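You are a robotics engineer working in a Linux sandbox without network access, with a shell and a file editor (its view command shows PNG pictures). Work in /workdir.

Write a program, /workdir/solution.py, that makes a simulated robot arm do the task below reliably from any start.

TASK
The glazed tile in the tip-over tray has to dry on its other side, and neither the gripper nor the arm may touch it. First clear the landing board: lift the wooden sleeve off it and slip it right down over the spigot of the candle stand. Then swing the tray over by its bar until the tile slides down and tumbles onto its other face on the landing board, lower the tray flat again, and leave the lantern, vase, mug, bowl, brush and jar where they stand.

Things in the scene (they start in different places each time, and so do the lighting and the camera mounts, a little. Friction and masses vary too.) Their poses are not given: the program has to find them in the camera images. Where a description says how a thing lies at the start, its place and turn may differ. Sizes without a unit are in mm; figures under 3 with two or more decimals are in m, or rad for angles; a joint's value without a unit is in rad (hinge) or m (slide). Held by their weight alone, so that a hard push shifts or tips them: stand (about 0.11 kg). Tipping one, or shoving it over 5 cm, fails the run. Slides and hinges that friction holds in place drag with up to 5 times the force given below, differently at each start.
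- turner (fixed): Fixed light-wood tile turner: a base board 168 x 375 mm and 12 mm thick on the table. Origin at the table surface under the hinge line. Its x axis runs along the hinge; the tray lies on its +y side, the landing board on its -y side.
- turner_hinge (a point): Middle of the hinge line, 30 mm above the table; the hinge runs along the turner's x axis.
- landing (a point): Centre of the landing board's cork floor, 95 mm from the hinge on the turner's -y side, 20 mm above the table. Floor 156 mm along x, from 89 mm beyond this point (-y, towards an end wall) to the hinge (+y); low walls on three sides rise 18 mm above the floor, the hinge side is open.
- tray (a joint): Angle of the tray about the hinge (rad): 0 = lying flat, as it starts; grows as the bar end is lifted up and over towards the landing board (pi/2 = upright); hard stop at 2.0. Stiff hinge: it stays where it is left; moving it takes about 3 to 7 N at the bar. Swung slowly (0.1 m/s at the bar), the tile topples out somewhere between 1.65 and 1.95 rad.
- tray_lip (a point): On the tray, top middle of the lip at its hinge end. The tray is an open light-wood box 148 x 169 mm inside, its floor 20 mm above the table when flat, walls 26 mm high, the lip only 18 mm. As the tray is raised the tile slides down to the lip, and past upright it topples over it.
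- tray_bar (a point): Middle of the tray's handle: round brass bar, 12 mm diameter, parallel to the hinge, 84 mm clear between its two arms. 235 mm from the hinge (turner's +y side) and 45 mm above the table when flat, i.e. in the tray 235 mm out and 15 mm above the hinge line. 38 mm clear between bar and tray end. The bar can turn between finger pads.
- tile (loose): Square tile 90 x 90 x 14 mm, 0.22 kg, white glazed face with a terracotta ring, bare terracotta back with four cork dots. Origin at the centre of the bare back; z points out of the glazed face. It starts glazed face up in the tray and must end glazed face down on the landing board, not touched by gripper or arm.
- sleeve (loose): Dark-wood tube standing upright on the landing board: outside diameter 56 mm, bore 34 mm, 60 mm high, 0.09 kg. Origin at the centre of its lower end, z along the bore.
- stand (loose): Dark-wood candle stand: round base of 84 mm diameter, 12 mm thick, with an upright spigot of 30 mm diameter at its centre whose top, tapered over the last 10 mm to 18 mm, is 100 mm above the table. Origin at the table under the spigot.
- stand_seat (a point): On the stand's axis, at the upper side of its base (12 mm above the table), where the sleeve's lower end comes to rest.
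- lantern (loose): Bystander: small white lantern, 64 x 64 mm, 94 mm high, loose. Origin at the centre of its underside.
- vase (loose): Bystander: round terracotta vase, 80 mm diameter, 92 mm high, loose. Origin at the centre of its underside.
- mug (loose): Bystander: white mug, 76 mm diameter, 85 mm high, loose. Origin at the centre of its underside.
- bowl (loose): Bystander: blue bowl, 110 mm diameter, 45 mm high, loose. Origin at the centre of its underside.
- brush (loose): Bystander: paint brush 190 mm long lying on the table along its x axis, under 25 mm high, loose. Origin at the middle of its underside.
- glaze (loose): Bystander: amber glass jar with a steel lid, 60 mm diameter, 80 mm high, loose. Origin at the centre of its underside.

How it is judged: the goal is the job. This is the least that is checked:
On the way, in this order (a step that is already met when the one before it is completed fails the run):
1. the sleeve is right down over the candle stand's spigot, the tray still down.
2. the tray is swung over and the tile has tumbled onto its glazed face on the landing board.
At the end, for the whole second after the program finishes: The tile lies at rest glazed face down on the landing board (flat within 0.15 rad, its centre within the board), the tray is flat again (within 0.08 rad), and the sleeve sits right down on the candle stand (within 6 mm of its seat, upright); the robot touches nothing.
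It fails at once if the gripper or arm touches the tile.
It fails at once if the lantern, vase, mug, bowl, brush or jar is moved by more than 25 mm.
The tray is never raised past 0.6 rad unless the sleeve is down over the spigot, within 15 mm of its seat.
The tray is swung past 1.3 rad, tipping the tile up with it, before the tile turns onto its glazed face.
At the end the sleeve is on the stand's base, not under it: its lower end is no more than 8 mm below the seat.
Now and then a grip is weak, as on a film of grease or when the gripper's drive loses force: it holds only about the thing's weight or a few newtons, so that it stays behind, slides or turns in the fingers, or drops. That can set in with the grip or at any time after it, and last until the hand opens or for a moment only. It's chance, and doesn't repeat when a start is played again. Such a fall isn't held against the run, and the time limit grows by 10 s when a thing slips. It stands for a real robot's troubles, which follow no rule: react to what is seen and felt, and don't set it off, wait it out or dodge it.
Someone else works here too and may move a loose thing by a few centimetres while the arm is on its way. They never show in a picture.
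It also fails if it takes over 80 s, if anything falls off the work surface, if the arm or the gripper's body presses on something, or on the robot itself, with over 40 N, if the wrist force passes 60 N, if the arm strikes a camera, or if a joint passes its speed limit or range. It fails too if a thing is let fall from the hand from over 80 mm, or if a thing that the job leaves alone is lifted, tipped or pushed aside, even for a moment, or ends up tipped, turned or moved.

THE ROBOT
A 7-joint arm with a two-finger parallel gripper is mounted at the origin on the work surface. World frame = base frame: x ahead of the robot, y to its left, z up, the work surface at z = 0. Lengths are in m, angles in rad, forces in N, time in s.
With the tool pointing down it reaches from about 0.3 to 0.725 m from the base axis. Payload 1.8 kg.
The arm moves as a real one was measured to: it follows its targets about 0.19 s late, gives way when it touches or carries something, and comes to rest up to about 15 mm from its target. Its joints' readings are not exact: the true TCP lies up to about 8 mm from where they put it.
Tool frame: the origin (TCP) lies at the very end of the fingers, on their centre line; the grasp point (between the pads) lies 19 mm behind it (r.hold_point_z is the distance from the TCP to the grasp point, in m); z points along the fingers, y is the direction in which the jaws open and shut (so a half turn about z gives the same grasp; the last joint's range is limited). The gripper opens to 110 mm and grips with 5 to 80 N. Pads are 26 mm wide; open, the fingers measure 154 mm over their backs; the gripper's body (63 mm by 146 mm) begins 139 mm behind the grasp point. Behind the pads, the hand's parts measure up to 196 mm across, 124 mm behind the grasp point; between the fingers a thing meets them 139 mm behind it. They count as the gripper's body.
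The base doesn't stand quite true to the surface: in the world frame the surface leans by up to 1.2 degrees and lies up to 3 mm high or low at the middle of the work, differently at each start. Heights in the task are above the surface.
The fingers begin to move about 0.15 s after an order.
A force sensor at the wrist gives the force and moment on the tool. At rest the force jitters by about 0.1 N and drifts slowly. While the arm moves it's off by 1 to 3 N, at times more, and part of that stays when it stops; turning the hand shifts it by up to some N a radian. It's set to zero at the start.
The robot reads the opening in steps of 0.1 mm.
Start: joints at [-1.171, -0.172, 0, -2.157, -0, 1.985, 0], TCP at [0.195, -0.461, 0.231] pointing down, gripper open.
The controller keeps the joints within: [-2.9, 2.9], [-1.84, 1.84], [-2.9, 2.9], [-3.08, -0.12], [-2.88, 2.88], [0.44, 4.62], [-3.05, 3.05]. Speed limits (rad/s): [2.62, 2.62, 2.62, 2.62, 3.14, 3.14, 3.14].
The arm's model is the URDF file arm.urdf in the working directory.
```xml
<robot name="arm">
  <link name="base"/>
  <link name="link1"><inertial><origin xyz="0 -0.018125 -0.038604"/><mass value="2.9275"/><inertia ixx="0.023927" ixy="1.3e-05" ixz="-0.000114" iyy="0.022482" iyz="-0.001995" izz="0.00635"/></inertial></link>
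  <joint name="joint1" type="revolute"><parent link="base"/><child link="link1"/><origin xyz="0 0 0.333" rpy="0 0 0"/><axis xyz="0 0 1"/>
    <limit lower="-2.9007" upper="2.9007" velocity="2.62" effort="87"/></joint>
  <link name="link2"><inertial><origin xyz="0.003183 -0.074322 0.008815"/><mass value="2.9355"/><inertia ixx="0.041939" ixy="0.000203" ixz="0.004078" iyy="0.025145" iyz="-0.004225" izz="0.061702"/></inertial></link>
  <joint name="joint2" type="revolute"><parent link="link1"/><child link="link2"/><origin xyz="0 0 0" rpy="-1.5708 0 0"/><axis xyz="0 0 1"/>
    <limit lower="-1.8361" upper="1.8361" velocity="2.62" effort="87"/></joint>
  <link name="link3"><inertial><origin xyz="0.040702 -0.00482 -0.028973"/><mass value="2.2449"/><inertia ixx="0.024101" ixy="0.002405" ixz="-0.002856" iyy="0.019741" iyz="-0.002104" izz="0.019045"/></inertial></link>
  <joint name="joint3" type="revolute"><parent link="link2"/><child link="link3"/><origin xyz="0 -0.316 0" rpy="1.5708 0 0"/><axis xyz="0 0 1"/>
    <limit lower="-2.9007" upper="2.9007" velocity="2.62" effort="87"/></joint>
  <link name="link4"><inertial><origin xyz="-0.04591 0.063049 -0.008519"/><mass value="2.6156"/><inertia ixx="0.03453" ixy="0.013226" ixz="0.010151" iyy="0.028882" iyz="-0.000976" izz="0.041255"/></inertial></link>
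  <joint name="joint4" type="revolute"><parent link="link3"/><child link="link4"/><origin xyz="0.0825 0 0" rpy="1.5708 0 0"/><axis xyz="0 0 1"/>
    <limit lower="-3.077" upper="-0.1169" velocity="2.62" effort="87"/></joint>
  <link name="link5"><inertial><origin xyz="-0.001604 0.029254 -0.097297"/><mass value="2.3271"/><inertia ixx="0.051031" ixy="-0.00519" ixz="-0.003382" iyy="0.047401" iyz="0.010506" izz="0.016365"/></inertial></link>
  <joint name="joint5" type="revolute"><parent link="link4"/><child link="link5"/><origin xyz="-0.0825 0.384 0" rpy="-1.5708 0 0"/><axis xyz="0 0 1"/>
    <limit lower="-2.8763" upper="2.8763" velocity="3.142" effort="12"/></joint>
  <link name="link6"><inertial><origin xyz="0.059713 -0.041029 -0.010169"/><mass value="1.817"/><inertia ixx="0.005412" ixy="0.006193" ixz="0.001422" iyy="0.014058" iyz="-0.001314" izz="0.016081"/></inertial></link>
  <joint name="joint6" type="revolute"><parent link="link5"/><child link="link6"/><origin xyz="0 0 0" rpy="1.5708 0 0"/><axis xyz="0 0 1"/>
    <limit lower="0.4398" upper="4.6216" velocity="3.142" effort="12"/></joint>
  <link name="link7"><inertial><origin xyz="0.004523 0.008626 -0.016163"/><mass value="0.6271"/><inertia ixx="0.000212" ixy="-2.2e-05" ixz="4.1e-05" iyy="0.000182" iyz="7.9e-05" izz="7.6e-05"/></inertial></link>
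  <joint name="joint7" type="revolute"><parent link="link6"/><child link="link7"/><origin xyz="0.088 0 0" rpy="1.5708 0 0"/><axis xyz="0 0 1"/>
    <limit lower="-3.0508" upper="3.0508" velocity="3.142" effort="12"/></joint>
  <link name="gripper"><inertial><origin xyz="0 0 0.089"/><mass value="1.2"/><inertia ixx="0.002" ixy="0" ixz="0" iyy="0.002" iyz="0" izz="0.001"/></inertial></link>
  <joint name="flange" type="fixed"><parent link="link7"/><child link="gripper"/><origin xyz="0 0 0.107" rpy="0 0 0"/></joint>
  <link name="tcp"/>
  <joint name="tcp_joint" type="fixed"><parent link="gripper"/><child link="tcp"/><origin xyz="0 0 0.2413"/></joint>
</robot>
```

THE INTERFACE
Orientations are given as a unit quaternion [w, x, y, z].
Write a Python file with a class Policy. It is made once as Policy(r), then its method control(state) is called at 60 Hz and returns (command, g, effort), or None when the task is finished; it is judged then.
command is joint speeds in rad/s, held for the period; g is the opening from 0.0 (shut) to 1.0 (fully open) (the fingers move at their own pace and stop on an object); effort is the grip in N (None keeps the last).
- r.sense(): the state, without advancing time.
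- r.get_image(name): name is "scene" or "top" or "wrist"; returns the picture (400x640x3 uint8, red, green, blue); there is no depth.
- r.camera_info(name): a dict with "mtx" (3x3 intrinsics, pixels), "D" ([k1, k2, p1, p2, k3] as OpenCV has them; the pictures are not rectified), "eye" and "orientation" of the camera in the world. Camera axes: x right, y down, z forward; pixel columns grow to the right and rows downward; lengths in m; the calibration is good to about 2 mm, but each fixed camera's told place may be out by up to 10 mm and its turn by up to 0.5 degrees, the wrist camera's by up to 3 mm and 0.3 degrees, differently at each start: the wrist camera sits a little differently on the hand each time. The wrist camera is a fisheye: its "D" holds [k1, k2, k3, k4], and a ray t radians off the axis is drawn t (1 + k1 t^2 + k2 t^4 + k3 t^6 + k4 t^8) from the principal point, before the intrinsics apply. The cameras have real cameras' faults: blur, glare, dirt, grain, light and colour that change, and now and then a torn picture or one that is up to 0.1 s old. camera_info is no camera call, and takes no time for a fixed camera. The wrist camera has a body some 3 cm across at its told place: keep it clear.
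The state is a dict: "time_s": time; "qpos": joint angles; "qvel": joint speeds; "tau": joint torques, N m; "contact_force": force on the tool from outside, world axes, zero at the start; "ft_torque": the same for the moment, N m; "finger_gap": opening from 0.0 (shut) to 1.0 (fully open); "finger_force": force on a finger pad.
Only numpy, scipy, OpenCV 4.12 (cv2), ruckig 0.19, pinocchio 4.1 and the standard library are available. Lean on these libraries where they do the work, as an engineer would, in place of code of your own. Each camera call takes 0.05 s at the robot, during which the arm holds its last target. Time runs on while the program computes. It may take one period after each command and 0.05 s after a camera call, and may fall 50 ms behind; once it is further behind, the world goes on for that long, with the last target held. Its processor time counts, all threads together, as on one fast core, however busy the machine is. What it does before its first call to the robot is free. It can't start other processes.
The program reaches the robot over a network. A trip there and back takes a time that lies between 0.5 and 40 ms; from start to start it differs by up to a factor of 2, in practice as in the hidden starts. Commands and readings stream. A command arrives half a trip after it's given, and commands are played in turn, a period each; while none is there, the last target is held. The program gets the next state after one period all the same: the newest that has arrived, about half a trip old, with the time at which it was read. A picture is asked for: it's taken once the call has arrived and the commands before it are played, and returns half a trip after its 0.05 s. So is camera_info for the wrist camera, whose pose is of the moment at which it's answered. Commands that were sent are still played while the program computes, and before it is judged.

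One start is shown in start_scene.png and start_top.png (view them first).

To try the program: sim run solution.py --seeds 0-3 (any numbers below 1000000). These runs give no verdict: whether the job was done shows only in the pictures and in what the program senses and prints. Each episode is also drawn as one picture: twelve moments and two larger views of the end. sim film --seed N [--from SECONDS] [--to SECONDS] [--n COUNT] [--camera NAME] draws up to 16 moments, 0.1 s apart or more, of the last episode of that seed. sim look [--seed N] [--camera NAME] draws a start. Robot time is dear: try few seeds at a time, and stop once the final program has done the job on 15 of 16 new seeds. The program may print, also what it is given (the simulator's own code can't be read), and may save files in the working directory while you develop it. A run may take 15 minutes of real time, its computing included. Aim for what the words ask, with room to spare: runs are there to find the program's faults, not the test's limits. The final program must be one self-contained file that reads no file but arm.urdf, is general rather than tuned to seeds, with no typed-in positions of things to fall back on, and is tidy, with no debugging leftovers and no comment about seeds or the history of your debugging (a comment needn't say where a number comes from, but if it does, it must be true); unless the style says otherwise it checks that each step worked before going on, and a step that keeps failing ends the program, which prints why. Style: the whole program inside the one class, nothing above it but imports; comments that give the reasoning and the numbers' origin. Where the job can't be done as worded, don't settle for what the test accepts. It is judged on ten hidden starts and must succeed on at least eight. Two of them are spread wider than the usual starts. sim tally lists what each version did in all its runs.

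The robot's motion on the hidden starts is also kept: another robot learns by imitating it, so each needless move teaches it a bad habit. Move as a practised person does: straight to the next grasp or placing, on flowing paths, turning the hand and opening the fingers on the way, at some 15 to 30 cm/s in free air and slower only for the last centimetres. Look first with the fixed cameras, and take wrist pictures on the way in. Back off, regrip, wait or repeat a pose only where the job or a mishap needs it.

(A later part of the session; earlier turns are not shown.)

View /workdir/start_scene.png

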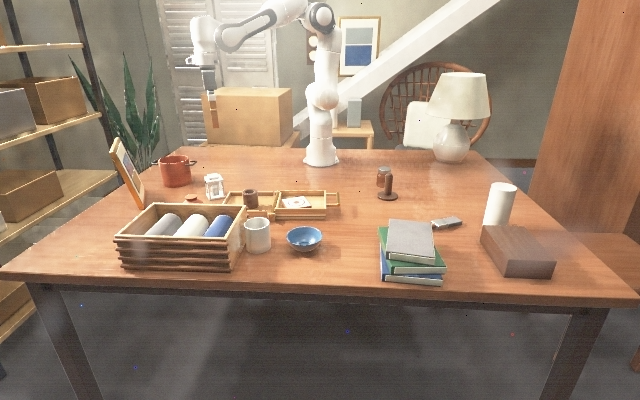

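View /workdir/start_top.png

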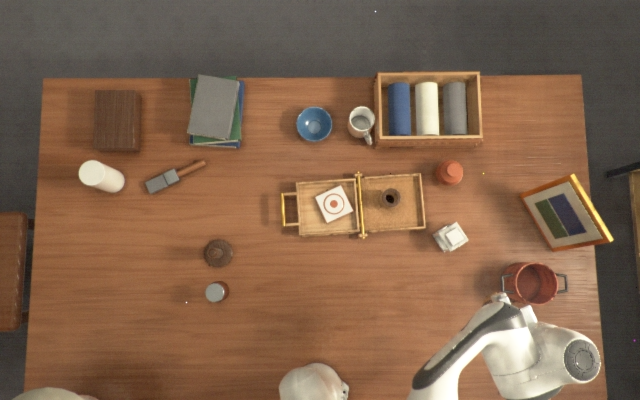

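```bash
cd /workdir; cat > ov.py <<'E'
from rep import *
import solution, pinocchio as pin
class R:
    def __init__(s): s.c=caps()[0]
    def sense(s): return s.c['state']
    def camera_info(s,n): return s.c[n+'_info']
P=solution.Policy(R())
def views(f):
    out=[]
    for r in load(f):
        if r[0]=='pic':
            P.mount=pin.SE3(r[5]); v=P.view(r[2],r[3],True,pin.SE3(r[4]),r[6]); v.t=r[1]; v.notes=[]; v.raw=r; out.append(v)
        if r[0]=='note' and r[3] and out: out[-1].notes.append((r[2],r[3][0],pin.SE3(r[3][1])))
    return out
def draw(v,box=(0,0,640,400),z=1,items=None):
    x,y,w,h=box; im=cv2.warpAffine(v.image,np.array([[z,0,-z*x],[0,z,-z*y]],float),(int(w*z),int(h*z)),flags=cv2.INTER_CUBIC)
    for n,o,T in (items if items is not None else v.notes):
        if not hasattr(P,o): continue
        for p in P.edges(v,getattr(P,o),T)[1]: cv2.circle(im,tuple(np.round((p-(x,y))*z).astype(int)),1 if z>1.5 else 0,(0,255,0) if 'stand' in o else (0,255,255),-1)
    cv2.putText(im,'%.2f'%v.t,(3,14),0,.5,(255,255,0)); return im
E
python -c "
from ov import *
V=[views(f) for f in sorted(glob.glob('runs/a_*'))]
save('a.png',grid([draw(v,(250,125,125,130),3.6) for W in V for v in W if any(n[0][0]=='held' for n in v.notes)],4))
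save('b.png',grid([draw(v,(120,60,440,240),1.4) for W in V for v in W if not v.notes],3))
"
```

View /workdir/a.png

View /workdir/b.png

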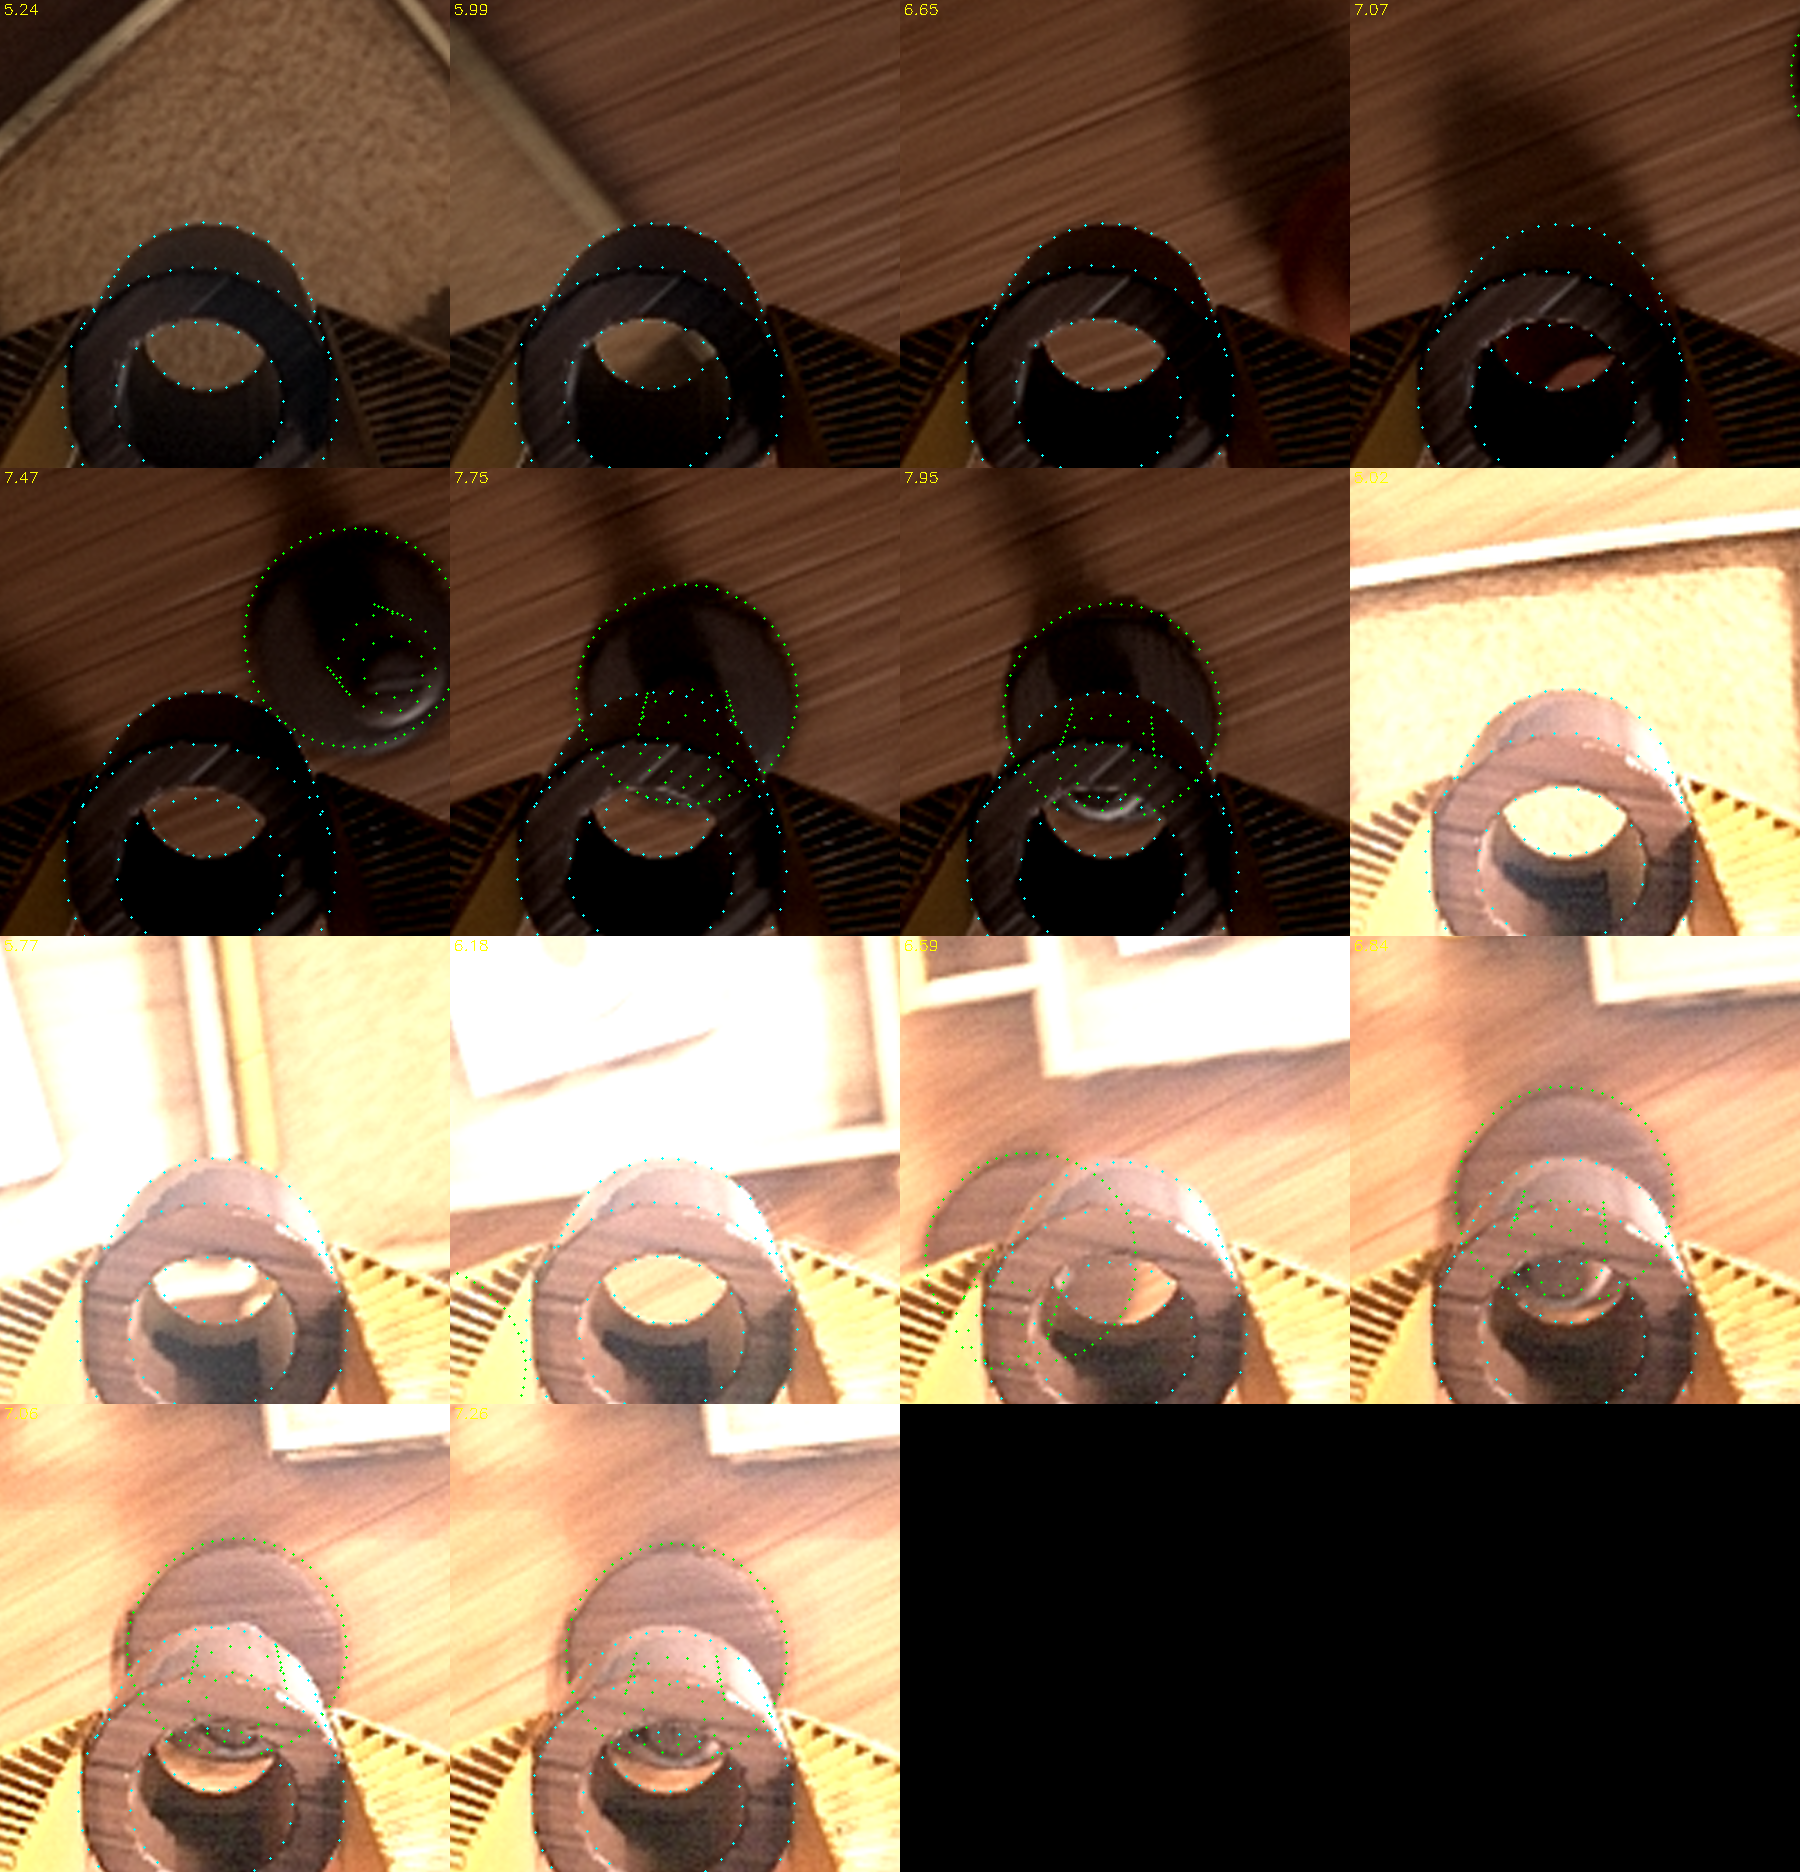

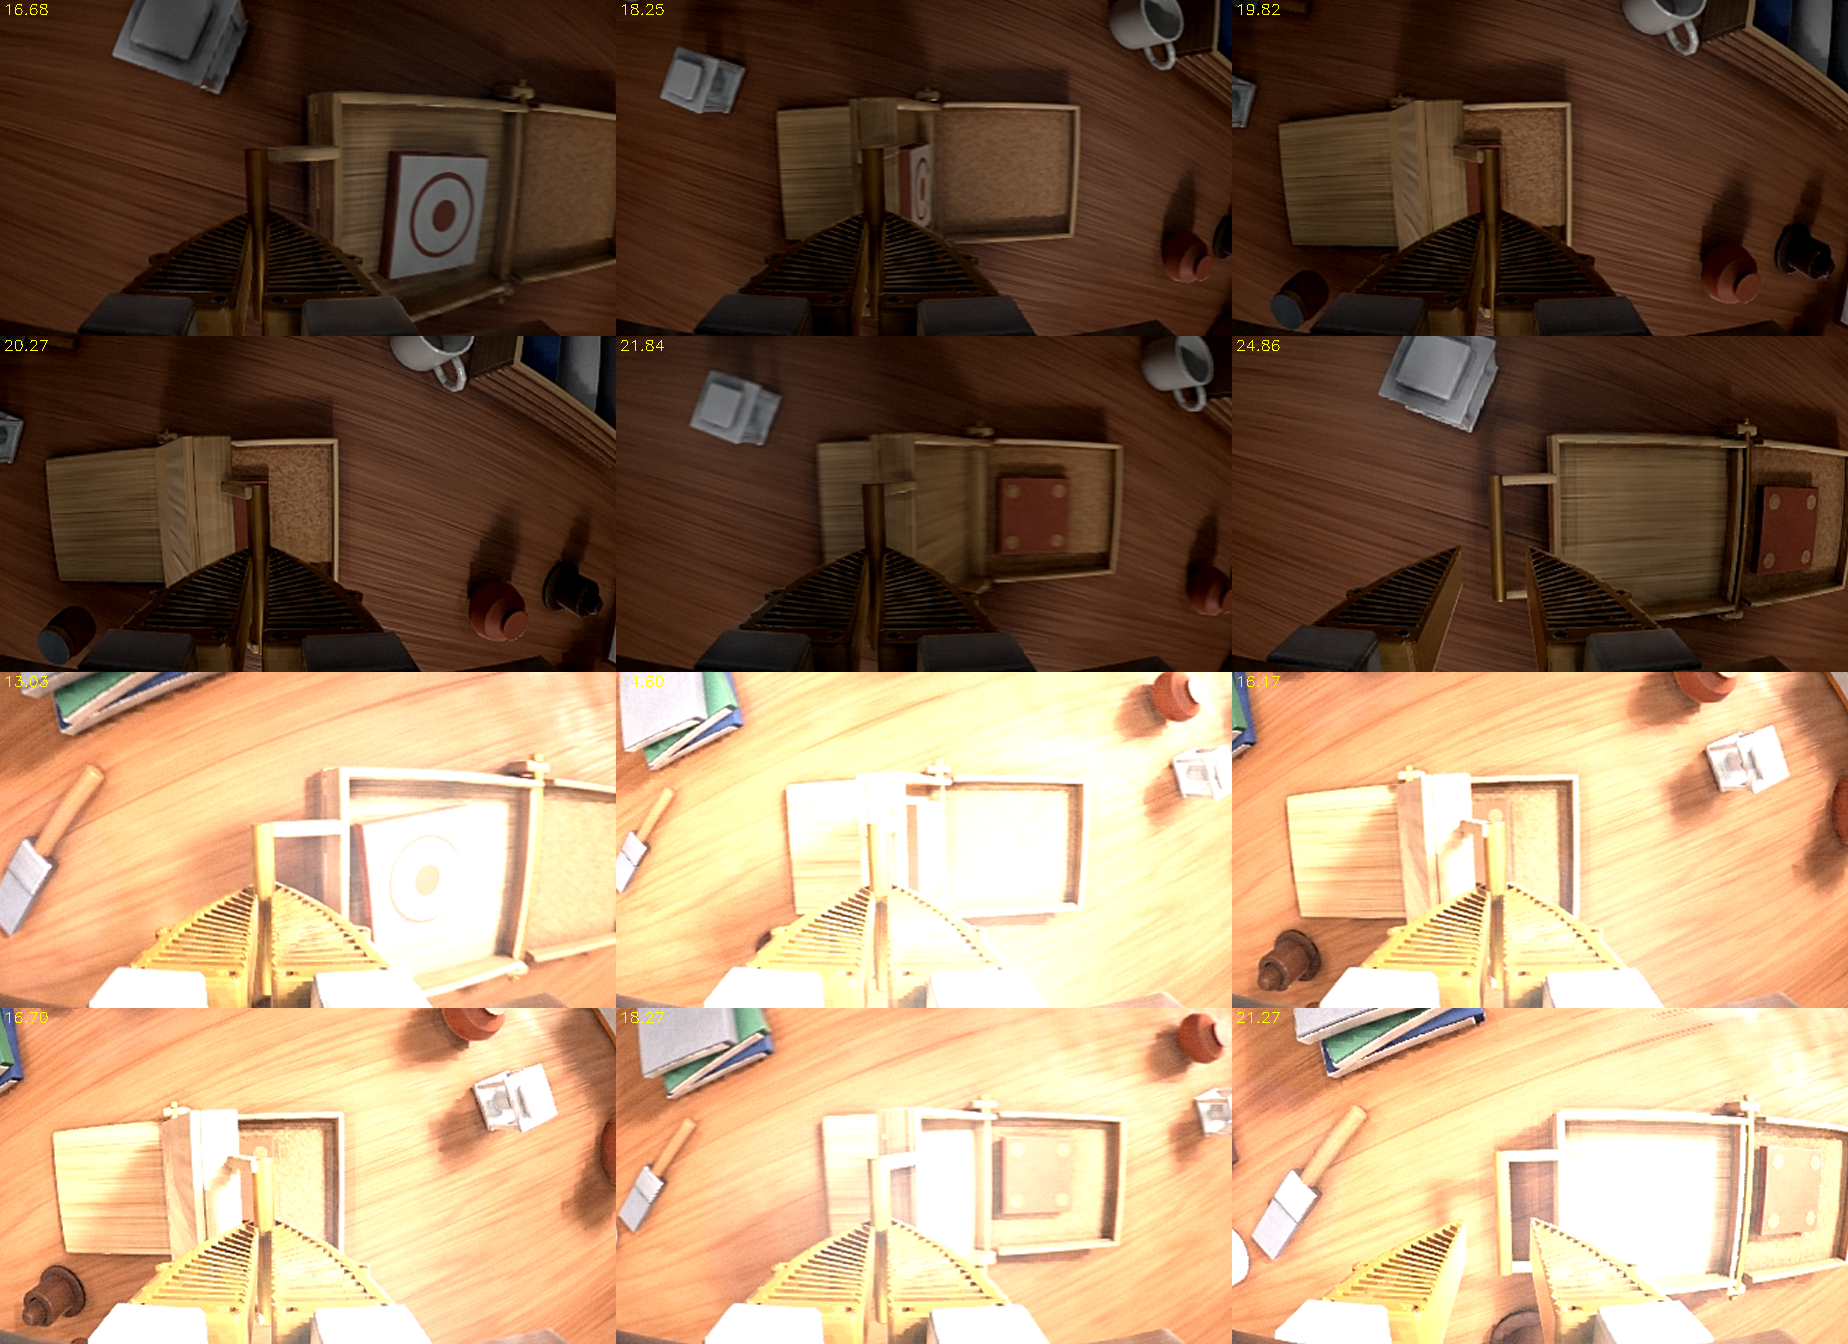

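```bash
cd /workdir; python - <<'E'
old=open('task.py').read()
fixed=old[old.index("    def fixed_view"):old.index("    def roomy_yaw")]
fixed=fixed.replace("np.arange(-0.65, 0.65, step)","np.arange(-0.72, 0.72, step)").replace("self.search(top, self.stand_outline, pin.SE3(np.eye(3), point), 0.008","self.search(top, self.stand_outline, [pin.SE3(np.eye(3), point)], 0.008").replace("reach < 0.78","reach < 0.8")
new='''    # ------------------------------------------------------------------ the job

    def job(self):
        self.survey()
        yield from self.seat_sleeve()
        yield from self.tip_tile()

    # ------------------------------------------------------------------ the sleeve

    def seat_sleeve(self):
        for _ in range(6):
            if not self.is_upright(self.sleeve):
                yield from self.stand_sleeve_up()
            if self.is_upright(self.sleeve) and (yield from self.pick_sleeve(self.upright_grip)):
                for _ in range(3):
                    if not (yield from self.carry_sleeve()):
                        break
                    if (yield from self.lower_sleeve()):
                        return
                else:
                    raise self.GiveUp("the sleeve was stopped on top of the spigot three times")
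            if (yield from self.recover_sleeve()):
                return
        raise self.GiveUp("the sleeve could not be seated on the stand in six tries")

    @staticmethod
    def is_upright(pose):
        return abs(pose.rotation[2, 2]) > 0.75

    def upright_grip(self):
        """The hand's pose for taking the standing sleeve from above."""
        return self.clear_of_turner(self.hand_at(self.sleeve.translation - (0, 0, self.SLEEVE_H / 2 - self.SLEEVE_GRIP_Z), self.sleeve_yaw))

    def clear_of_turner(self, grip):
        """Raise a grip over the turner until the fingertips' lower corner is above its walls and the tile."""
        x, y, z = self.turner.actInv(grip.translation)
        if abs(x) < 0.085 and abs(y) < 0.19:
            lowest = z - 0.013 * abs(grip.rotation[2, 0])
            grip.translation[2] += max(0.0, (0.047 if y > 0 else 0.041) - lowest)
        return grip

    def pick_sleeve(self, grip_of):
        self.opening = 0.084
        if not (yield from self.approach(grip_of, self.see_sleeve, 0.085)):
            return False
        if not (yield from self.grip(30.0, 0.044, 0.060)):
            return False
        # The jaws centre the sleeve and square it up; only its place along the pads and its pitch are kept.
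        local = self.hand.inverse() * self.sleeve
        axis = local.rotation[:, 2] * np.sign(local.rotation[:, 2] @ (self.hand.rotation[2, 0] * 2, 0, -1))
        self.held = pin.SE3(pin.exp3(np.array([0, np.arctan2(-axis[0], -axis[2]), 0])) @ self.DOWN, local.translation * (1, 0, 1))
        self.held_fits, self.picked_at = deque(maxlen=3), self.hand.copy()
        return True

    def hand_for_sleeve(self, foot, yaw):
        """The hand's pose that stands the held sleeve with its lower end at a point."""
        upright = self.hand_at(foot, yaw) * pin.SE3(self.DOWN, np.array([0, 0, -self.SLEEVE_H / 2]))
        return upright * self.held.inverse()

    def over_stand(self, height):
        return self.hand_for_sleeve(self.place(self.stand, (0, 0, height)), self.stand_yaw)

    def carry_sleeve(self):
        """Bring the sleeve over the spigot. True once two pictures taken there agree; false if it is lost."""
        sightings, deadline = deque(maxlen=2), self.now + 9
        while self.now < deadline:
            if self.gap < 0.040:
                return False
            if self.state["finger_force"] < 10 and self.distance(self.picked_at) < 0.02:
                yield from self.set_down(self.picked_at)
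                return False
            goal = self.over_stand(self.CLEAR_Z)
            away = self.distance(goal)
            self.travel(goal if away > 0.02 else self.over_stand(self.SPIGOT_Z + 0.018))
            if self.ref[2] > goal.translation[2] - 0.02 and self.picture_due(0.15 if away < 0.01 else 0.35 if away < 0.2 else 0.7):
                view = self.wrist_view()
                seen = self.see_held(view)
                if away < 0.2 and self.see_stand(view, 0.07 if away > 0.012 or not sightings else 0.04) and seen and away < 0.012:
                    sightings.append(self.stand.translation)
            if len(sightings) == 2 and np.linalg.norm((sightings[0] - sightings[1])[:2]) < 0.002 and self.distance(goal, self.hand) < 0.003:
                self.stand.translation = np.mean(sightings, 0)
                return True
            yield
        raise self.GiveUp("the held sleeve and the stand could not be made out well enough to line them up")

    def lower_sleeve(self):
        """Slip the sleeve down the spigot and let go. False if it did not go on, with the fingers left as they are."""
        self.force_zero, deadline = self.force.copy(), self.now + 5
        while self.now < deadline:
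            height = self.stand.actInv((self.hand * self.held).translation)[2] - self.SLEEVE_H / 2
            # Slowly over the taper and onto the seat. The aim lies 8 mm under the seat, as heights from
            # pictures are good to some 5 mm; touch ends the move.
            entered = height < self.SPIGOT_Z - 0.012
            self.aim(self.over_stand(self.SEAT_Z - 0.008), np.clip(3 * (height - self.SEAT_Z), 0.04, 0.12) if entered else 0.05)
            if self.gap < 0.040:
                return False
            if self.load[2] > (2.5 if height < self.SEAT_Z + 0.01 else 4) or (self.arrived and self.speed < 0.005):
                break
            yield
        self.hold_here(self.trim)
        # A weak grip lets the sleeve slide without any force to show for it, so the picture decides. Anywhere
        # well down the spigot will do for letting go: it has 2 mm of play and slides the rest.
        seen = self.height_on_stand(self.wrist_view())
        height = height if seen is None else seen
        if height > self.SPIGOT_Z - 0.03:
            return False
        yield from self.release(0.070)
        if height < self.SEAT_Z + 0.008:
            return True
        yield from self.wait(0.2)
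        return (self.height_on_stand(self.wrist_view()) or 1.0) < self.SEAT_Z + 0.008

    def set_down(self, goal):
        """Lower the held sleeve until it is felt to stand."""
        self.force_zero, deadline = self.force.copy(), self.now + 3
        goal = pin.SE3(goal.rotation, goal.translation - (0, 0, 0.003))
        while self.now < deadline and self.gap > 0.040 and self.load[2] < 4:
            above = self.hand.translation[2] - goal.translation[2]
            if above < 0.002:
                break
            self.aim(goal, np.clip(3 * above, 0.05, 0.15))
            yield
        self.hold_here(self.trim)

    def recover_sleeve(self):
        """After a slip or a miss, open the hand and find the sleeve again. True if it is on its seat after all."""
        fell = self.gap < 0.040
        self.aim(pin.SE3(self.hand.rotation, self.ref[:3]))
        yield from self.release(0.084)
        if fell:
            yield from self.wait(0.4)
        # From where the hand is; failing that from higher up, and drawn back so that its body hides less.
        spot, yaw = self.hand.translation.copy(), self.ref[3]
        for back, height in ((0, None), (0.05, 0.25), (0.15, 0.33), (-0.05, 0.33)):
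            if height:
                goal = self.hand_at(np.r_[spot[:2] * (1 - back / np.linalg.norm(spot[:2])), height], yaw)
                while np.linalg.norm(self.hand.translation - goal.translation) > 0.006 or self.speed > 0.03:
                    self.travel(goal)
                    yield
            view = self.wrist_view()
            self.see_stand(view, 0.03)
            if (self.height_on_stand(view) or 1.0) < self.SEAT_Z + 0.008:
                return True
            if self.find_sleeve(view):
                if self.distance(self.sleeve, self.hand) > 0.015 or not self.on_turner(self.sleeve.translation):
                    self.sleeve_yaw = self.roomy_yaw(self.sleeve.translation, yaw)
                return False
        raise self.GiveUp("the sleeve was lost and could not be found again")

    def stand_sleeve_up(self):
        """A sleeve on its side needs a quarter turn: take it with the hand pitched 35 degrees one way, and stand
        it on the landing board pitched 55 degrees the other way, where the hand has room over the flat tray."""
        bearing = np.arctan2(*self.sleeve.translation[1::-1])
        pitch = np.radians(-35 if np.linalg.norm(self.sleeve.translation[:2]) > 0.45 else 35)
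        first = self.nearest_half_turn(np.arctan2(*self.sleeve.rotation[1::-1, 2]), bearing)

        def lying_grip():
            yaw = self.nearest_half_turn(np.arctan2(*self.sleeve.rotation[1::-1, 2]), first)
            # The tips only 12 mm past the sleeve's axis, so that their lower corner stays 11 mm off the table.
            return self.clear_of_turner(self.hand_at(self.sleeve.translation, yaw, pitch) * pin.SE3(np.eye(3), np.array([0, 0, 0.012])))

        if not (yield from self.pick_sleeve(lying_grip)):
            return
        yaw, foot = self.yaw_of(self.turner) - np.sign(pitch) * np.pi / 2, self.place(self.turner, self.LANDING)
        deadline = self.now + 8
        while self.now < deadline:
            if self.gap < 0.040:
                return
            goal = self.hand_for_sleeve(foot + (0, 0, self.CLEAR_Z - 0.01), yaw)
            self.travel(goal)
            if self.ref[2] > goal.translation[2] - 0.02 and self.picture_due(0.7):
                self.see_held(self.wrist_view())
            if np.abs(self.coordinates(goal) - self.ref)[3:].max() < 0.05 and self.distance(goal) < 0.015:
                break
            yield
        yield from self.set_down(self.hand_for_sleeve(foot, yaw))
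        if self.gap > 0.040:
            self.sleeve, self.sleeve_yaw = self.hand * self.held, yaw
            yield from self.release(0.084)

    # ------------------------------------------------------------------ the tray

    def tip_tile(self):
        yield from self.take_bar(self.see_turner, self.CLEAR_Z - self.BAR[2] + self.BAR_DEPTH)
        for _ in range(3):
            yield from self.swing_until_done(True)
            if (yield from self.swing_until_done(False, check_tile=True)):
                break
        else:
            yield from self.swing_until_done(False)
            yield from self.leave_tray()
            raise self.GiveUp("the tile was not seen face down on the landing board after three swings")
        for _ in range(3):
            if (yield from self.leave_tray()):
                return
            yield from self.take_bar(self.see_tray, 0.045)
            yield from self.swing_until_done(False)
        raise self.GiveUp("the tray would not lie flat")

    def hinged(self, angle):
        """The tray's frame in the turner's: the same frame when the tray is flat."""
        turn = pin.exp3(np.array([angle, 0, 0]))
        return pin.SE3(turn, self.HINGE - turn @ self.HINGE)

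    def bar_grip(self, angle=None):
        """The hand's pose at the bar: pointing down at every tray angle, so the bar turns between the pads and
        the fingers stay outside the tray's end wall, away from the tile."""
        bar = self.place(self.hinged(self.tray_angle if angle is None else angle), self.BAR)
        return self.hand_at(self.place(self.turner, bar - (0, 0, self.BAR_DEPTH)), self.nearest_half_turn(self.yaw_of(self.turner), 0.0))

    def take_bar(self, look, hover):
        for _ in range(4):
            # 38 mm between the jaws: 13 mm of play either side of the bar, and the inner finger clears the tray.
            if (yield from self.approach(self.bar_grip, look, hover, opening=0.038)) and (yield from self.grip(50.0, 0.004, 0.016)):
                return
            yield from self.release(0.038)
            look, hover = self.see_tray, 0.045
        raise self.GiveUp("the tray's bar could not be gripped in four tries")

    def swing_until_done(self, raising, check_tile=False):
        """Swing the tray to one of its stops, taking the bar again if it slips. False if the tile is missing."""
        self.tile_unchecked = check_tile
        for _ in range(5):
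            outcome = yield from self.swing(raising)
            if outcome != "slipped":
                return outcome == "done"
            yield from self.release(0.038)
            yield from self.take_bar(self.see_tray, 0.045)
        raise self.GiveUp("the tray's bar slipped five times in one swing")

    def swing(self, raising):
        """Lead the bar along its arc, yielding across it, until the stop is felt: "done", "slipped" or "no tile"."""
        radius, sign = np.linalg.norm(self.BAR - self.HINGE), 1 if raising else -1
        otg, arc, out = Ruckig(1, self.DT), InputParameter(1), OutputParameter(1)
        arc.control_interface, arc.current_position = ControlInterface.Velocity, [self.tray_angle]
        arc.max_acceleration, arc.max_jerk = [0.5 / radius], [3 / radius]
        offset = self.hand.translation - self.bar_grip().translation
        free_trim, drag, outcome, deadline = self.trim.copy(), None, None, self.now + 10
        while not outcome:
            bar = self.turner.actInv(self.hand.translation - offset) + (0, 0, self.BAR_DEPTH) - self.HINGE
            self.tray_angle = np.arctan2(bar[2], bar[1]) - np.arctan2(self.BAR[2] - self.HINGE[2], self.BAR[1])
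            tangent = self.turner.rotation @ np.cross((1, 0, 0), bar) / np.linalg.norm(bar[1:])
            self.yielding = np.eye(3) - np.outer(tangent, tangent)
            resistance, left = -sign * self.load @ tangent, self.TRAY_STOP - self.tray_angle if raising else self.tray_angle
            if left > 0.1 or drag is None:
                drag = max(resistance, 7.0) if drag is None else drag + 0.05 * (resistance - drag)

            # The task's 0.1 m/s while the tile can topple, brisker elsewhere, and softly into either stop.
            lead = arc.current_position[0]
            pace = (np.interp(lead, (1.2, 1.5, 1.9, 2.0), (0.18, 0.1, 0.1, 0.05)) if raising else np.interp(lead, (0.08, 0.45), (0.05, 0.22)))
            arc.target_velocity = [sign * pace / radius]
            otg.update(arc, out)
            out.pass_to_input(arc)
            pose = self.bar_grip(out.new_position[0])
            self.follow(pin.SE3(pose.rotation, pose.translation + offset))

            # Rolling along the pads takes the hand up to 12 mm off the arc; twice that means the bar has slid.
            if self.gap < 0.003 or self.state["finger_force"] < 15 or abs(np.linalg.norm(bar[1:]) - radius) > 0.026:
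                outcome = "slipped"
            elif left < -0.07 or (left < 0.06 and resistance > drag + 4):
                outcome = "done"
            elif np.linalg.norm(self.load) > 48 or self.now > deadline:
                self.hold_here(free_trim)
                yield from self.wait(0.3)
                raise self.GiveUp(f"the tray is stuck at {self.tray_angle:.2f} rad")
            elif self.tile_unchecked and self.tray_angle < 1.25 and self.picture_due(0.2):
                # From here down the tray no longer hides the landing board.
                self.tile_unchecked = not self.see_tile(self.wrist_view())
                if self.tile_unchecked and self.tray_angle < 0.7:
                    outcome = None if self.see_tile(self.fixed_view("top", 1)) else "no tile"
                    self.tile_unchecked = False
            yield
        self.hold_here(free_trim)
        return outcome

    def leave_tray(self):
        """Let go and draw the fingers up clear of the bar. False if a picture then shows the tray still raised."""
        yield from self.release(0.038)
        goal = pin.SE3(self.hand.rotation, self.hand.translation + (0, 0, 0.06))
        self.aim(goal)
        while not self.arrived:
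            yield
        self.tray_angle = 0.0
        return not any(self.see_tray(self.wrist_view()) for _ in range(2)) or self.tray_angle < 0.045

    # ------------------------------------------------------------------ moves shared by the steps

    def wait(self, seconds):
        end = self.now + seconds
        while self.now < end:
            yield

    def travel(self, goal):
        """Head for a goal at its height, straight up at first if the hand is low. It rises the last 35 mm
        faster than it gathers speed sideways, so that corner is cut."""
        below = goal.translation[2] - self.ref[2]
        if below > 0.035 and self.distance(goal) > 0.015:
            self.path.target_position = [*self.ref[:2], goal.translation[2], *self.ref[3:]]
            self.path.max_velocity = [self.FREE_SPEED] * 3 + self.TURN_SPEEDS
        else:
            self.aim(goal, together=below < -0.02)

    def approach(self, goal_of, look, hover, opening=None):
        """Fly to a grip and sink onto it in one curve, correcting the goal with pictures on the way in.
        False if the thing is not seen there or the fingers land on something."""
        nearby = self.distance(goal_of()) < 0.03
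        needed, sinking, misses, deadline = 1 if nearby else 2, False, 0, self.now + 10
        while self.now < deadline and misses < 6:
            goal = goal_of()
            away, above = self.distance(goal), self.hand.translation[2] - goal.translation[2]
            turned = np.abs(self.coordinates(goal) - self.ref)[3:].max() < 0.2 or (above < 0.03 and away < 0.015)
            if opening and (nearby or self.hand.translation[2] > self.stand.translation[2] + self.SPIGOT_Z + 0.005):
                self.opening = opening
            # The funnel narrows on the way down: the level move always ends before the tips are beside the thing.
            sinking = needed <= 0 and turned and away < np.interp(above, (hover - 0.035, hover - 0.005), (0.012, 0.035))
            if sinking:
                self.aim(goal, 0.15)
            else:
                self.force_zero = self.force.copy()
                lift = min(hover, self.ref[2] - goal.translation[2]) if nearby and away < 0.012 and turned else hover
                self.travel(pin.SE3(goal.rotation, goal.translation + (0, 0, lift)))
            if away < 0.15 and (above > 0.045 or not sinking) and self.picture_due(0.3):
                seen = look(self.wrist_view())
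                needed, misses = needed - seen, 0 if seen else misses + (away < 0.02)
            if sinking and self.load[2] > 8:
                self.hold_here(self.trim)
                return above < 0.008
            if sinking and np.linalg.norm(self.hand.translation - goal.translation) < 0.005 and np.abs(self.coordinates(goal) - self.ref)[3:].max() < 0.03:
                return True
            yield
        return False

    def grip(self, effort, narrowest, widest):
        """Close the fingers; true if they hold firmly on something of the expected width."""
        self.opening, self.effort, deadline = 0.0, effort, self.now + 0.8
        while self.now < deadline and self.state["finger_force"] < 0.7 * effort:
            self.force_zero = self.force.copy() if self.gap > widest else self.force_zero
            yield
        return narrowest < self.gap < widest and self.state["finger_force"] >= 0.7 * effort

    def release(self, opening):
        self.opening, deadline = opening, self.now + 0.7
        while self.now < deadline and self.gap < opening - 0.008:
            yield

    # ------------------------------------------------------------------ finding things

    def survey(self):
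        """First look, with the fixed cameras: turner, sleeve, stand, and room for the fingers at the stand."""
        for _ in range(3):
            self.top, scene = self.fixed_view("top", 3), self.fixed_view("scene", 1)
            self.turner, turner_share = self.spot_turner(self.top)
            centre = self.turner * pin.SE3(np.eye(3), self.LANDING + (0, 0, self.SLEEVE_H / 2))
            self.sleeve, sleeve_match = self.search(self.top, self.sleeve_outline, [centre], 0.085, centre.rotation[:, :2])
            self.stand, stand_match = self.spot_stand(self.top, scene)
            self.note("survey", turner_share, sleeve_match, stand_match)
            if turner_share > 0.5 and sleeve_match > 0.08 and stand_match > 0.3:
                break
        else:
            raise self.GiveUp("the turner, the sleeve and the stand were not all found in the first pictures")
        self.top_yaw, self.turner_fits, self.tray_angle = self.yaw_of(self.turner), deque(maxlen=3), 0.0
        # The sleeve is taken with the turn of the hand that it will need at the stand.
        self.stand_yaw = self.sleeve_yaw = self.roomy_yaw(self.stand.translation, 0.5 * np.arctan2(*self.stand.translation[1::-1]))

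'''+fixed+'''    def roomy_yaw(self, centre, preferred):
        """The hand's turn that keeps the fingers furthest from the neighbours of a spot. In the first top picture
        bystanders differ from the table in colour, which shadows hardly do."""
        angles = np.radians(np.arange(0, 360, 5))
        radii = np.arange(0.054, 0.12, 0.004)
        points = np.r_[centre[:2], 0.055] + radii[:, None, None] * np.column_stack([-np.sin(angles), np.cos(angles), 0 * angles])
        tint = np.diff(cv2.blur(self.sample(self.top.log, self.project(self.top, points)), (2, 2)), axis=2)
        odd = np.clip((np.linalg.norm(tint - np.median(tint, (0, 1)), axis=2) - 0.08) / 0.1, 0, 1)
        odd[np.linalg.norm((points - self.stand.translation)[..., :2], axis=2) < self.BASE_R] = 1
        crowding = ndimage.gaussian_filter1d(np.average(odd, 0, np.exp(-radii / 0.02)), 4, mode="wrap")
        yaws = self.nearest_half_turn(angles, np.clip(preferred, -0.5, 0.5))
        return yaws[np.argmin(crowding + np.roll(crowding, len(angles) // 2) + 0.15 * (yaws - preferred) ** 2)]

    def on_turner(self, point):
        return np.all(np.abs(self.turner.actInv(point)[:2]) < (0.084, 0.19))

    def see_turner(self, view):
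        """Refine the turner's pose, and with it the table's height and lean, from a wrist picture."""
        first = not self.turner_fits
        guesses = [self.turner * self.turned(2, angle) for angle in ((-0.04, 0, 0.04) if first else (0,))]
        pose, match = self.search(view, self.turner_outline, guesses, 0.04 if first else 0.025, self.turner.rotation[:, :2])
        pose, share = self.fit(view, self.turner_outline, pose, (0.01, 0.01, 0.01, 0.006, 0.006, 0.03), (4, 3, 2, 1.5))
        self.note("turner", match, share, pose, view=view, outline=self.turner_outline)
        if share < 0.5 or match < 0.08:
            return False
        if first:
            # The joint readings can misstate the hand's turn by a couple of degrees; the top camera knows better.
            twist = self.turned(2, np.clip(self.yaw_of(pose.inverse() * self.turner), -0.06, 0.06)).inverse()
            self.mount, pose = twist * self.mount, view.hand * twist * view.hand.inverse() * pose
            view.camera = view.hand * self.mount
        view.turner = pose
        # The median of the last three rides over a stale or torn picture.
        self.turner_fits.append(np.r_[pose.translation, pin.log3(pose.rotation)])
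        middle = np.median(self.turner_fits, 0)
        self.turner = pin.SE3(pin.exp3(middle[3:]), middle[:3])
        return True

    def see_tray(self, view):
        """Measure the tray's angle, near the last one known, and put the turner where the tray is seen."""
        hinge = pin.SE3(np.eye(3), self.HINGE)
        angles = np.unique(np.clip(self.tray_angle + np.arange(-0.6, 0.6, 0.04), 0, self.TRAY_STOP))
        pose, match = self.search(view, self.tray_outline, [self.turner * hinge * self.turned(0, angle) for angle in angles], 0.009, self.turner.rotation[:, :2])
        pose, share = self.fit(view, self.tray_outline, pose, (0.004, 0.003, 0.003, 0.04, 0.004, 0.004))
        angle = pin.log3(self.turner.rotation.T @ pose.rotation)[0]
        self.note("tray", match, share, angle, pose, view=view, outline=self.tray_outline)
        if share < 0.4 or match < 0.12:
            return False
        self.tray_angle, self.turner = angle, pose * (hinge * self.turned(0, angle)).inverse()
        return True

    def see_tile(self, view):
        """Is the tile on the landing board, back up? That is a square, darker and redder than the cork."""
        centre = self.turner * pin.SE3(np.eye(3), self.LANDING + (0, 0.01, self.TILE_H))
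        pose, match = self.search(view, self.tile_outline, [centre * self.turned(2, angle) for angle in np.arange(-0.72, 0.8, 0.12)], 0.06, centre.rotation[:, :2])
        redness = []
        for frame, reach in ((pose, 0.035), (centre, 0.075)):
            colour = self.sample(view.log, self.project(view, frame.translation + self.grid(reach, 0.007, frame.rotation[:, :2])[None]))[0]
            redness.append(colour[:, 0] - colour[:, 1])
        contrast = np.median(redness[0]) - np.percentile(redness[1], 20)
        self.note("tile", match, contrast, pose, view=view, outline=self.tile_outline)
        return match > 0.25 and contrast > 0.06

    def see_sleeve(self, view):
        """Follow the loose sleeve. On the turner it is placed relative to the turner in the same picture, so
        that the picture's age drops out and the height is known."""
        local, known = self.turner.inverse() * self.sleeve, self.on_turner(self.sleeve.translation)
        if known and not self.see_turner(view):
            if not self.turner_fits:
                return False
            known = False
        frame = view.turner if known else self.turner
        self.sleeve = self.turner * local
        upright = self.is_upright(self.sleeve)
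        guesses = [frame * local * self.turned(0, angle) for angle in ((0,) if upright else (-0.15, 0, 0.15))]
        pose, match = self.search(view, self.sleeve_outline, guesses, 0.06, frame.rotation[:, :2])
        doubt = (0.005, 0.005, 0.001 if known else 0.003, 1e-3, 1e-3, 1e-4) if upright else (0.002, 0.005, 0.005, 0.1, 0.02, 1e-4)
        pose, share = self.fit(view, self.sleeve_outline, pose, doubt)
        self.note("sleeve", match, share, frame.inverse() * pose, view=view, outline=self.sleeve_outline, pose=pose)
        if share < 0.45 or match < 0.13:
            return False
        self.sleeve = self.turner * frame.inverse() * pose
        return True

    def find_sleeve(self, view):
        """Look for a dropped sleeve: try it standing, and lying at every turn, on the darkest patches in sight."""
        step, level = 0.005, self.turner.rotation[:, :2]
        points = self.plan_points(0.0, step)
        points[..., 2] = 0.04 - (points - self.turner.translation) @ self.turner.rotation[:, 2]
        pixels = self.project(view, points)
        red = self.sample(view.log, pixels)[..., 0]
        dark = cv2.GaussianBlur(red, (0, 0), 9) - cv2.GaussianBlur(red, (0, 0), 3.5)
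        dark[(self.sample(view.clear, pixels, cv2.INTER_NEAREST) == 0) | (np.linalg.norm((points - view.hand.translation)[..., :2], axis=2) > 0.35)] = -1
        peaks = np.flatnonzero(dark == ndimage.maximum_filter(dark, 7))
        # On its side, the sleeve's x axis points down, so that turning about it is turning on the table.
        attitudes = [self.turned(0, 0.0)] + [self.turned(1, np.pi / 2) * self.turned(0, angle) for angle in np.radians(np.arange(0, 180, 15))]
        found = []
        for point in points.reshape(-1, 3)[peaks[np.argsort(dark.flat[peaks])[-10:]]]:
            x, y, _ = self.turner.actInv(point)
            floors = (0.0,) if not self.on_turner(point) else (self.FLOOR_Z,) if y < 0 else (self.FLOOR_Z, self.FLOOR_Z + self.TILE_H)
            for kind in (attitudes[:1], attitudes[1:]):
                guesses = [self.turner * pin.SE3(turn.rotation, np.array([x, y, floor + 0.029])) for turn in kind for floor in floors]
                pose, match = self.search(view, self.sleeve_outline, guesses, 0.025, level)
                pose, share = self.fit(view, self.sleeve_outline, pose, (0.004, 0.004, 0.004, 0.08, 0.05, 1e-4))
                if self.distance(self.stand, pose) > 0.03:
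                    found.append((share + self.match(view, self.sleeve_outline, pose, np.zeros((1, 3)))[0], pose))
        score, pose = max(found, key=lambda item: item[0], default=(0.0, None))
        self.note("find", sorted([round(float(f[0]), 2) for f in found])[::-1][:8], pose, view=view, outline=self.sleeve_outline)
        if score < 0.85:
            return False
        self.sleeve = pose
        return True

    def see_held(self, view):
        """Measure how the sleeve sits in the fingers, where it can slide and turn, and mask it in the picture."""
        for angles, reach in (((0,), 0.012), (np.arange(-0.6, 0.7, 0.15), 0.045)):
            guesses = [view.hand * self.held * self.turned(1, angle) for angle in angles]
            pose, match = self.search(view, self.sleeve_outline, guesses, reach, view.hand.rotation[:, [0, 2]])
            pose, share = self.fit(view, self.sleeve_outline, pose, (0.005, 0.003, 0.003, 0.002, 0.04, 1e-4))
            seen = share > 0.5 and match > 0.15
            self.note("held", match, share, view.hand.inverse() * pose * pin.SE3(self.DOWN, np.zeros(3)), view=view, outline=self.sleeve_outline, pose=pose)
            if seen:
                # Single fits scatter by a millimetre or two, so take the median, unless the sleeve has moved.
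                change = pin.log6(self.held.inverse() * view.hand.inverse() * pose).vector
                if np.linalg.norm(change[:3]) > 0.007 or np.linalg.norm(change[3:]) > 0.07:
                    self.held_fits.clear()
                self.held_fits.append(view.hand.inverse() * pose)
                self.held *= pin.exp6(np.median([pin.log6(self.held.inverse() * fit).vector for fit in self.held_fits], 0))
                break
        self.hide(view, view.hand * self.held, np.vstack([self.ring(self.SLEEVE_R + 0.003, z, 16)[:, :3] for z in (-0.03, 0.03)]))
        return seen

    def see_stand(self, view, reach):
        guess = pin.SE3(self.turner.rotation, self.stand.translation)
        pose, match = self.search(view, self.stand_outline, [guess], reach, guess.rotation[:, :2])
        pose, share = self.fit(view, self.stand_outline, pose, (0.005, 0.005, 0.003, 1e-3, 1e-3, 1e-4))
        self.note("stand", match, share, pose, view=view, outline=self.stand_outline)
        if share < 0.42 or match < 0.15:
            return False
        self.stand = pose
        return True

    def height_on_stand(self, view):
        """The height of the sleeve's lower end if the sleeve is seen on the stand's axis, else None."""
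        guesses = [self.stand * pin.SE3(np.eye(3), np.array([0, 0, z + self.SLEEVE_H / 2])) for z in np.arange(self.SEAT_Z, self.SPIGOT_Z + 0.015, 0.006)]
        pose, match = self.search(view, self.sleeve_outline, guesses, 0.006, self.stand.rotation[:, :2])
        pose, share = self.fit(view, self.sleeve_outline, pose, (0.003, 0.003, 0.004, 0.01, 0.01, 1e-4))
        self.note("seat", match, share, self.stand.inverse() * pose, view=view, outline=self.sleeve_outline, pose=pose)
        return self.stand.actInv(pose.translation)[2] - self.SLEEVE_H / 2 if share > 0.5 and match > 0.13 else None

    def note(self, *a, **k):
        pass

'''
open('task.py','w').write(new)

s=open('vis.py').read()
a=s.index("    def search");b=s.index("    def fit")
s=s[:a]+'''    def search(self, view, outline, guesses, reach, axes):
        """The best match within reach of any of the guessed poses: on a grid of 2.5 pixels with every other
        point of the outline, then finer about the best few places of the best two guesses."""
        step = 2.5 * np.linalg.norm(guesses[0].translation - view.camera.translation) / view.info["mtx"][0, 0]
        coarse, fine, found = self.grid(reach, step, axes), self.grid(0.75 * step, step / 3, axes), []
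        rough = [(self.match(view, outline, pose, coarse, stride=2), pose) for pose in guesses]
        for scores, pose in sorted(rough, key=lambda item: -item[0].max())[:2]:
            shifts = (coarse[np.argsort(scores)[-6:], None] + fine).reshape(-1, 3)
            scores = self.match(view, outline, pose, shifts)
            found.append((pin.SE3(pose.rotation, pose.translation + shifts[np.argmax(scores)]), scores.max()))
        return max(found, key=lambda item: item[1])

'''+s[b:]
s=s.replace('''        return self.strips(self.tray_lines, eye)
''','''        """The tray about the middle of its hinge."""
        return self.strips(self.tray_lines, eye)

    @staticmethod
    def tile_outline(eye):
        """The 90 mm square of the tile's upper face."""
        return np.array([(0.045 * c - t * s, 0.045 * s + t * c, 0, -s, c, 0, c, s, 0, 1)
                         for c, s in ((1, 0), (0, 1), (-1, 0), (0, -1)) for t in np.linspace(-0.038, 0.038, 8)])
''')
s=s.replace('''    @staticmethod
    def place(''','''    @staticmethod
    def turned(axis, angle):
        return pin.SE3(pin.exp3(angle * np.eye(3)[axis]), np.zeros(3))

    @staticmethod
    def place(''')
open('vis.py','w').write(s)
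s=open('top.py').read()
s=s.replace("import InputParameter","import ControlInterface, InputParameter").replace("self.tray_lines = self.centre_lines(self.TRAY_PARTS)","self.tray_lines = self.centre_lines(self.TRAY_PARTS)\n        self.tray_lines[:, :3] -= self.HINGE")
s=s.replace("((-46, 191, 49), (-46, 229, 49), 8, False), ((46, 191, 49), (46, 229, 49), 8, False)","((-46, 191, 45), (-46, 229, 45), 9, True), ((46, 191, 45), (46, 229, 45), 9, True)")
s=s.replace("    FREE_SPEED = 0.25       # m/s\n","    FREE_SPEED = 0.25       # m/s\n    TURN_SPEEDS = [1.2, 0.8, 0.8]   # rad/s of yaw, pitch and roll\n").replace("SLEEVE_GRIP_Z = 0.024   # fingertips over the sleeve's lower end: 6 mm","SLEEVE_GRIP_Z = 0.025   # fingertips over the sleeve's lower end: 7 mm")
s=s.replace("    HINGE, BAR","    TRAY_STOP = 2.0\n    HINGE, BAR")
open('top.py','w').write(s)
s=open('motion.py').read()
s=s.replace("speed, 1.2, 0.8, 0.8]","speed, *self.TURN_SPEEDS]").replace('''    def coordinates(''','''    @staticmethod
    def nearest_half_turn(yaw, near):
        """A half turn of the hand gives the same grasp: the one of the two that is nearer a given yaw."""
        return near + (yaw - near + np.pi / 2) % np.pi - np.pi / 2

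    def coordinates(''').replace("return np.r_[pose.translation, pin.rpy.matrixToRpy(pose.rotation @ self.DOWN)[::-1]]","return np.r_[pose.translation, pin.rpy.matrixToRpy(pose.rotation @ self.DOWN)[::-1]]")
open('motion.py','w').write(s)
E
cat top.py task.py vis.py motion.py > solution.py; ./go.sh b 2-5
```

```text
seed 2: ran (32.43 s, 0.33 s of it while the program computed)
  peaks (forces smoothed over 0.04 s; joint_speed as a share of its limit): {'wrist_N': 47.05, 'joint_speed': 0.39}; upsets: ['stand was moved 19 mm at 5.4 s']
  printed:
    runs/b_1799218954646606374.pkl
    Stopped at 31.1 s: the tile was not seen face down on the landing board after three swings
seed 3: ran (22.17 s, 0.19 s of it while the program computed)
  peaks (forces smoothed over 0.04 s; joint_speed as a share of its limit): {'wrist_N': 17.9, 'joint_speed': 0.23}; upsets: ['stand was moved 25 mm at 1.1 s']
  printed:
    runs/b_1799218955193347755.pkl
seed 4: stopped at 11.54 s: the force at the wrist passed 60 N (11.54 s, 0.46 s of it while the program computed)
  peaks (forces smoothed over 0.04 s; joint_speed as a share of its limit): {'wrist_N': 60.61, 'joint_speed': 0.49}
  printed:
    runs/b_1799218952977717957.pkl
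seed 5: ran (17.74 s, 0.21 s of it while the program computed)
  peaks (forces smoothed over 0.04 s; joint_speed as a share of its limit): {'wrist_N': 2.24, 'joint_speed': 0.24}
  printed:
    runs/b_1799218952956739879.pkl
    Stopped at 16.4 s: the sleeve was stopped on top of the spigot three times
seed 2 drawn, picture: /workdir/pics/film_27_2.png
seed 3 drawn, picture: /workdir/pics/film_27_3.png
seed 4 drawn, picture: /workdir/pics/film_27_4.png
seed 5 drawn, picture: /workdir/pics/film_27_5.png
4 run
```

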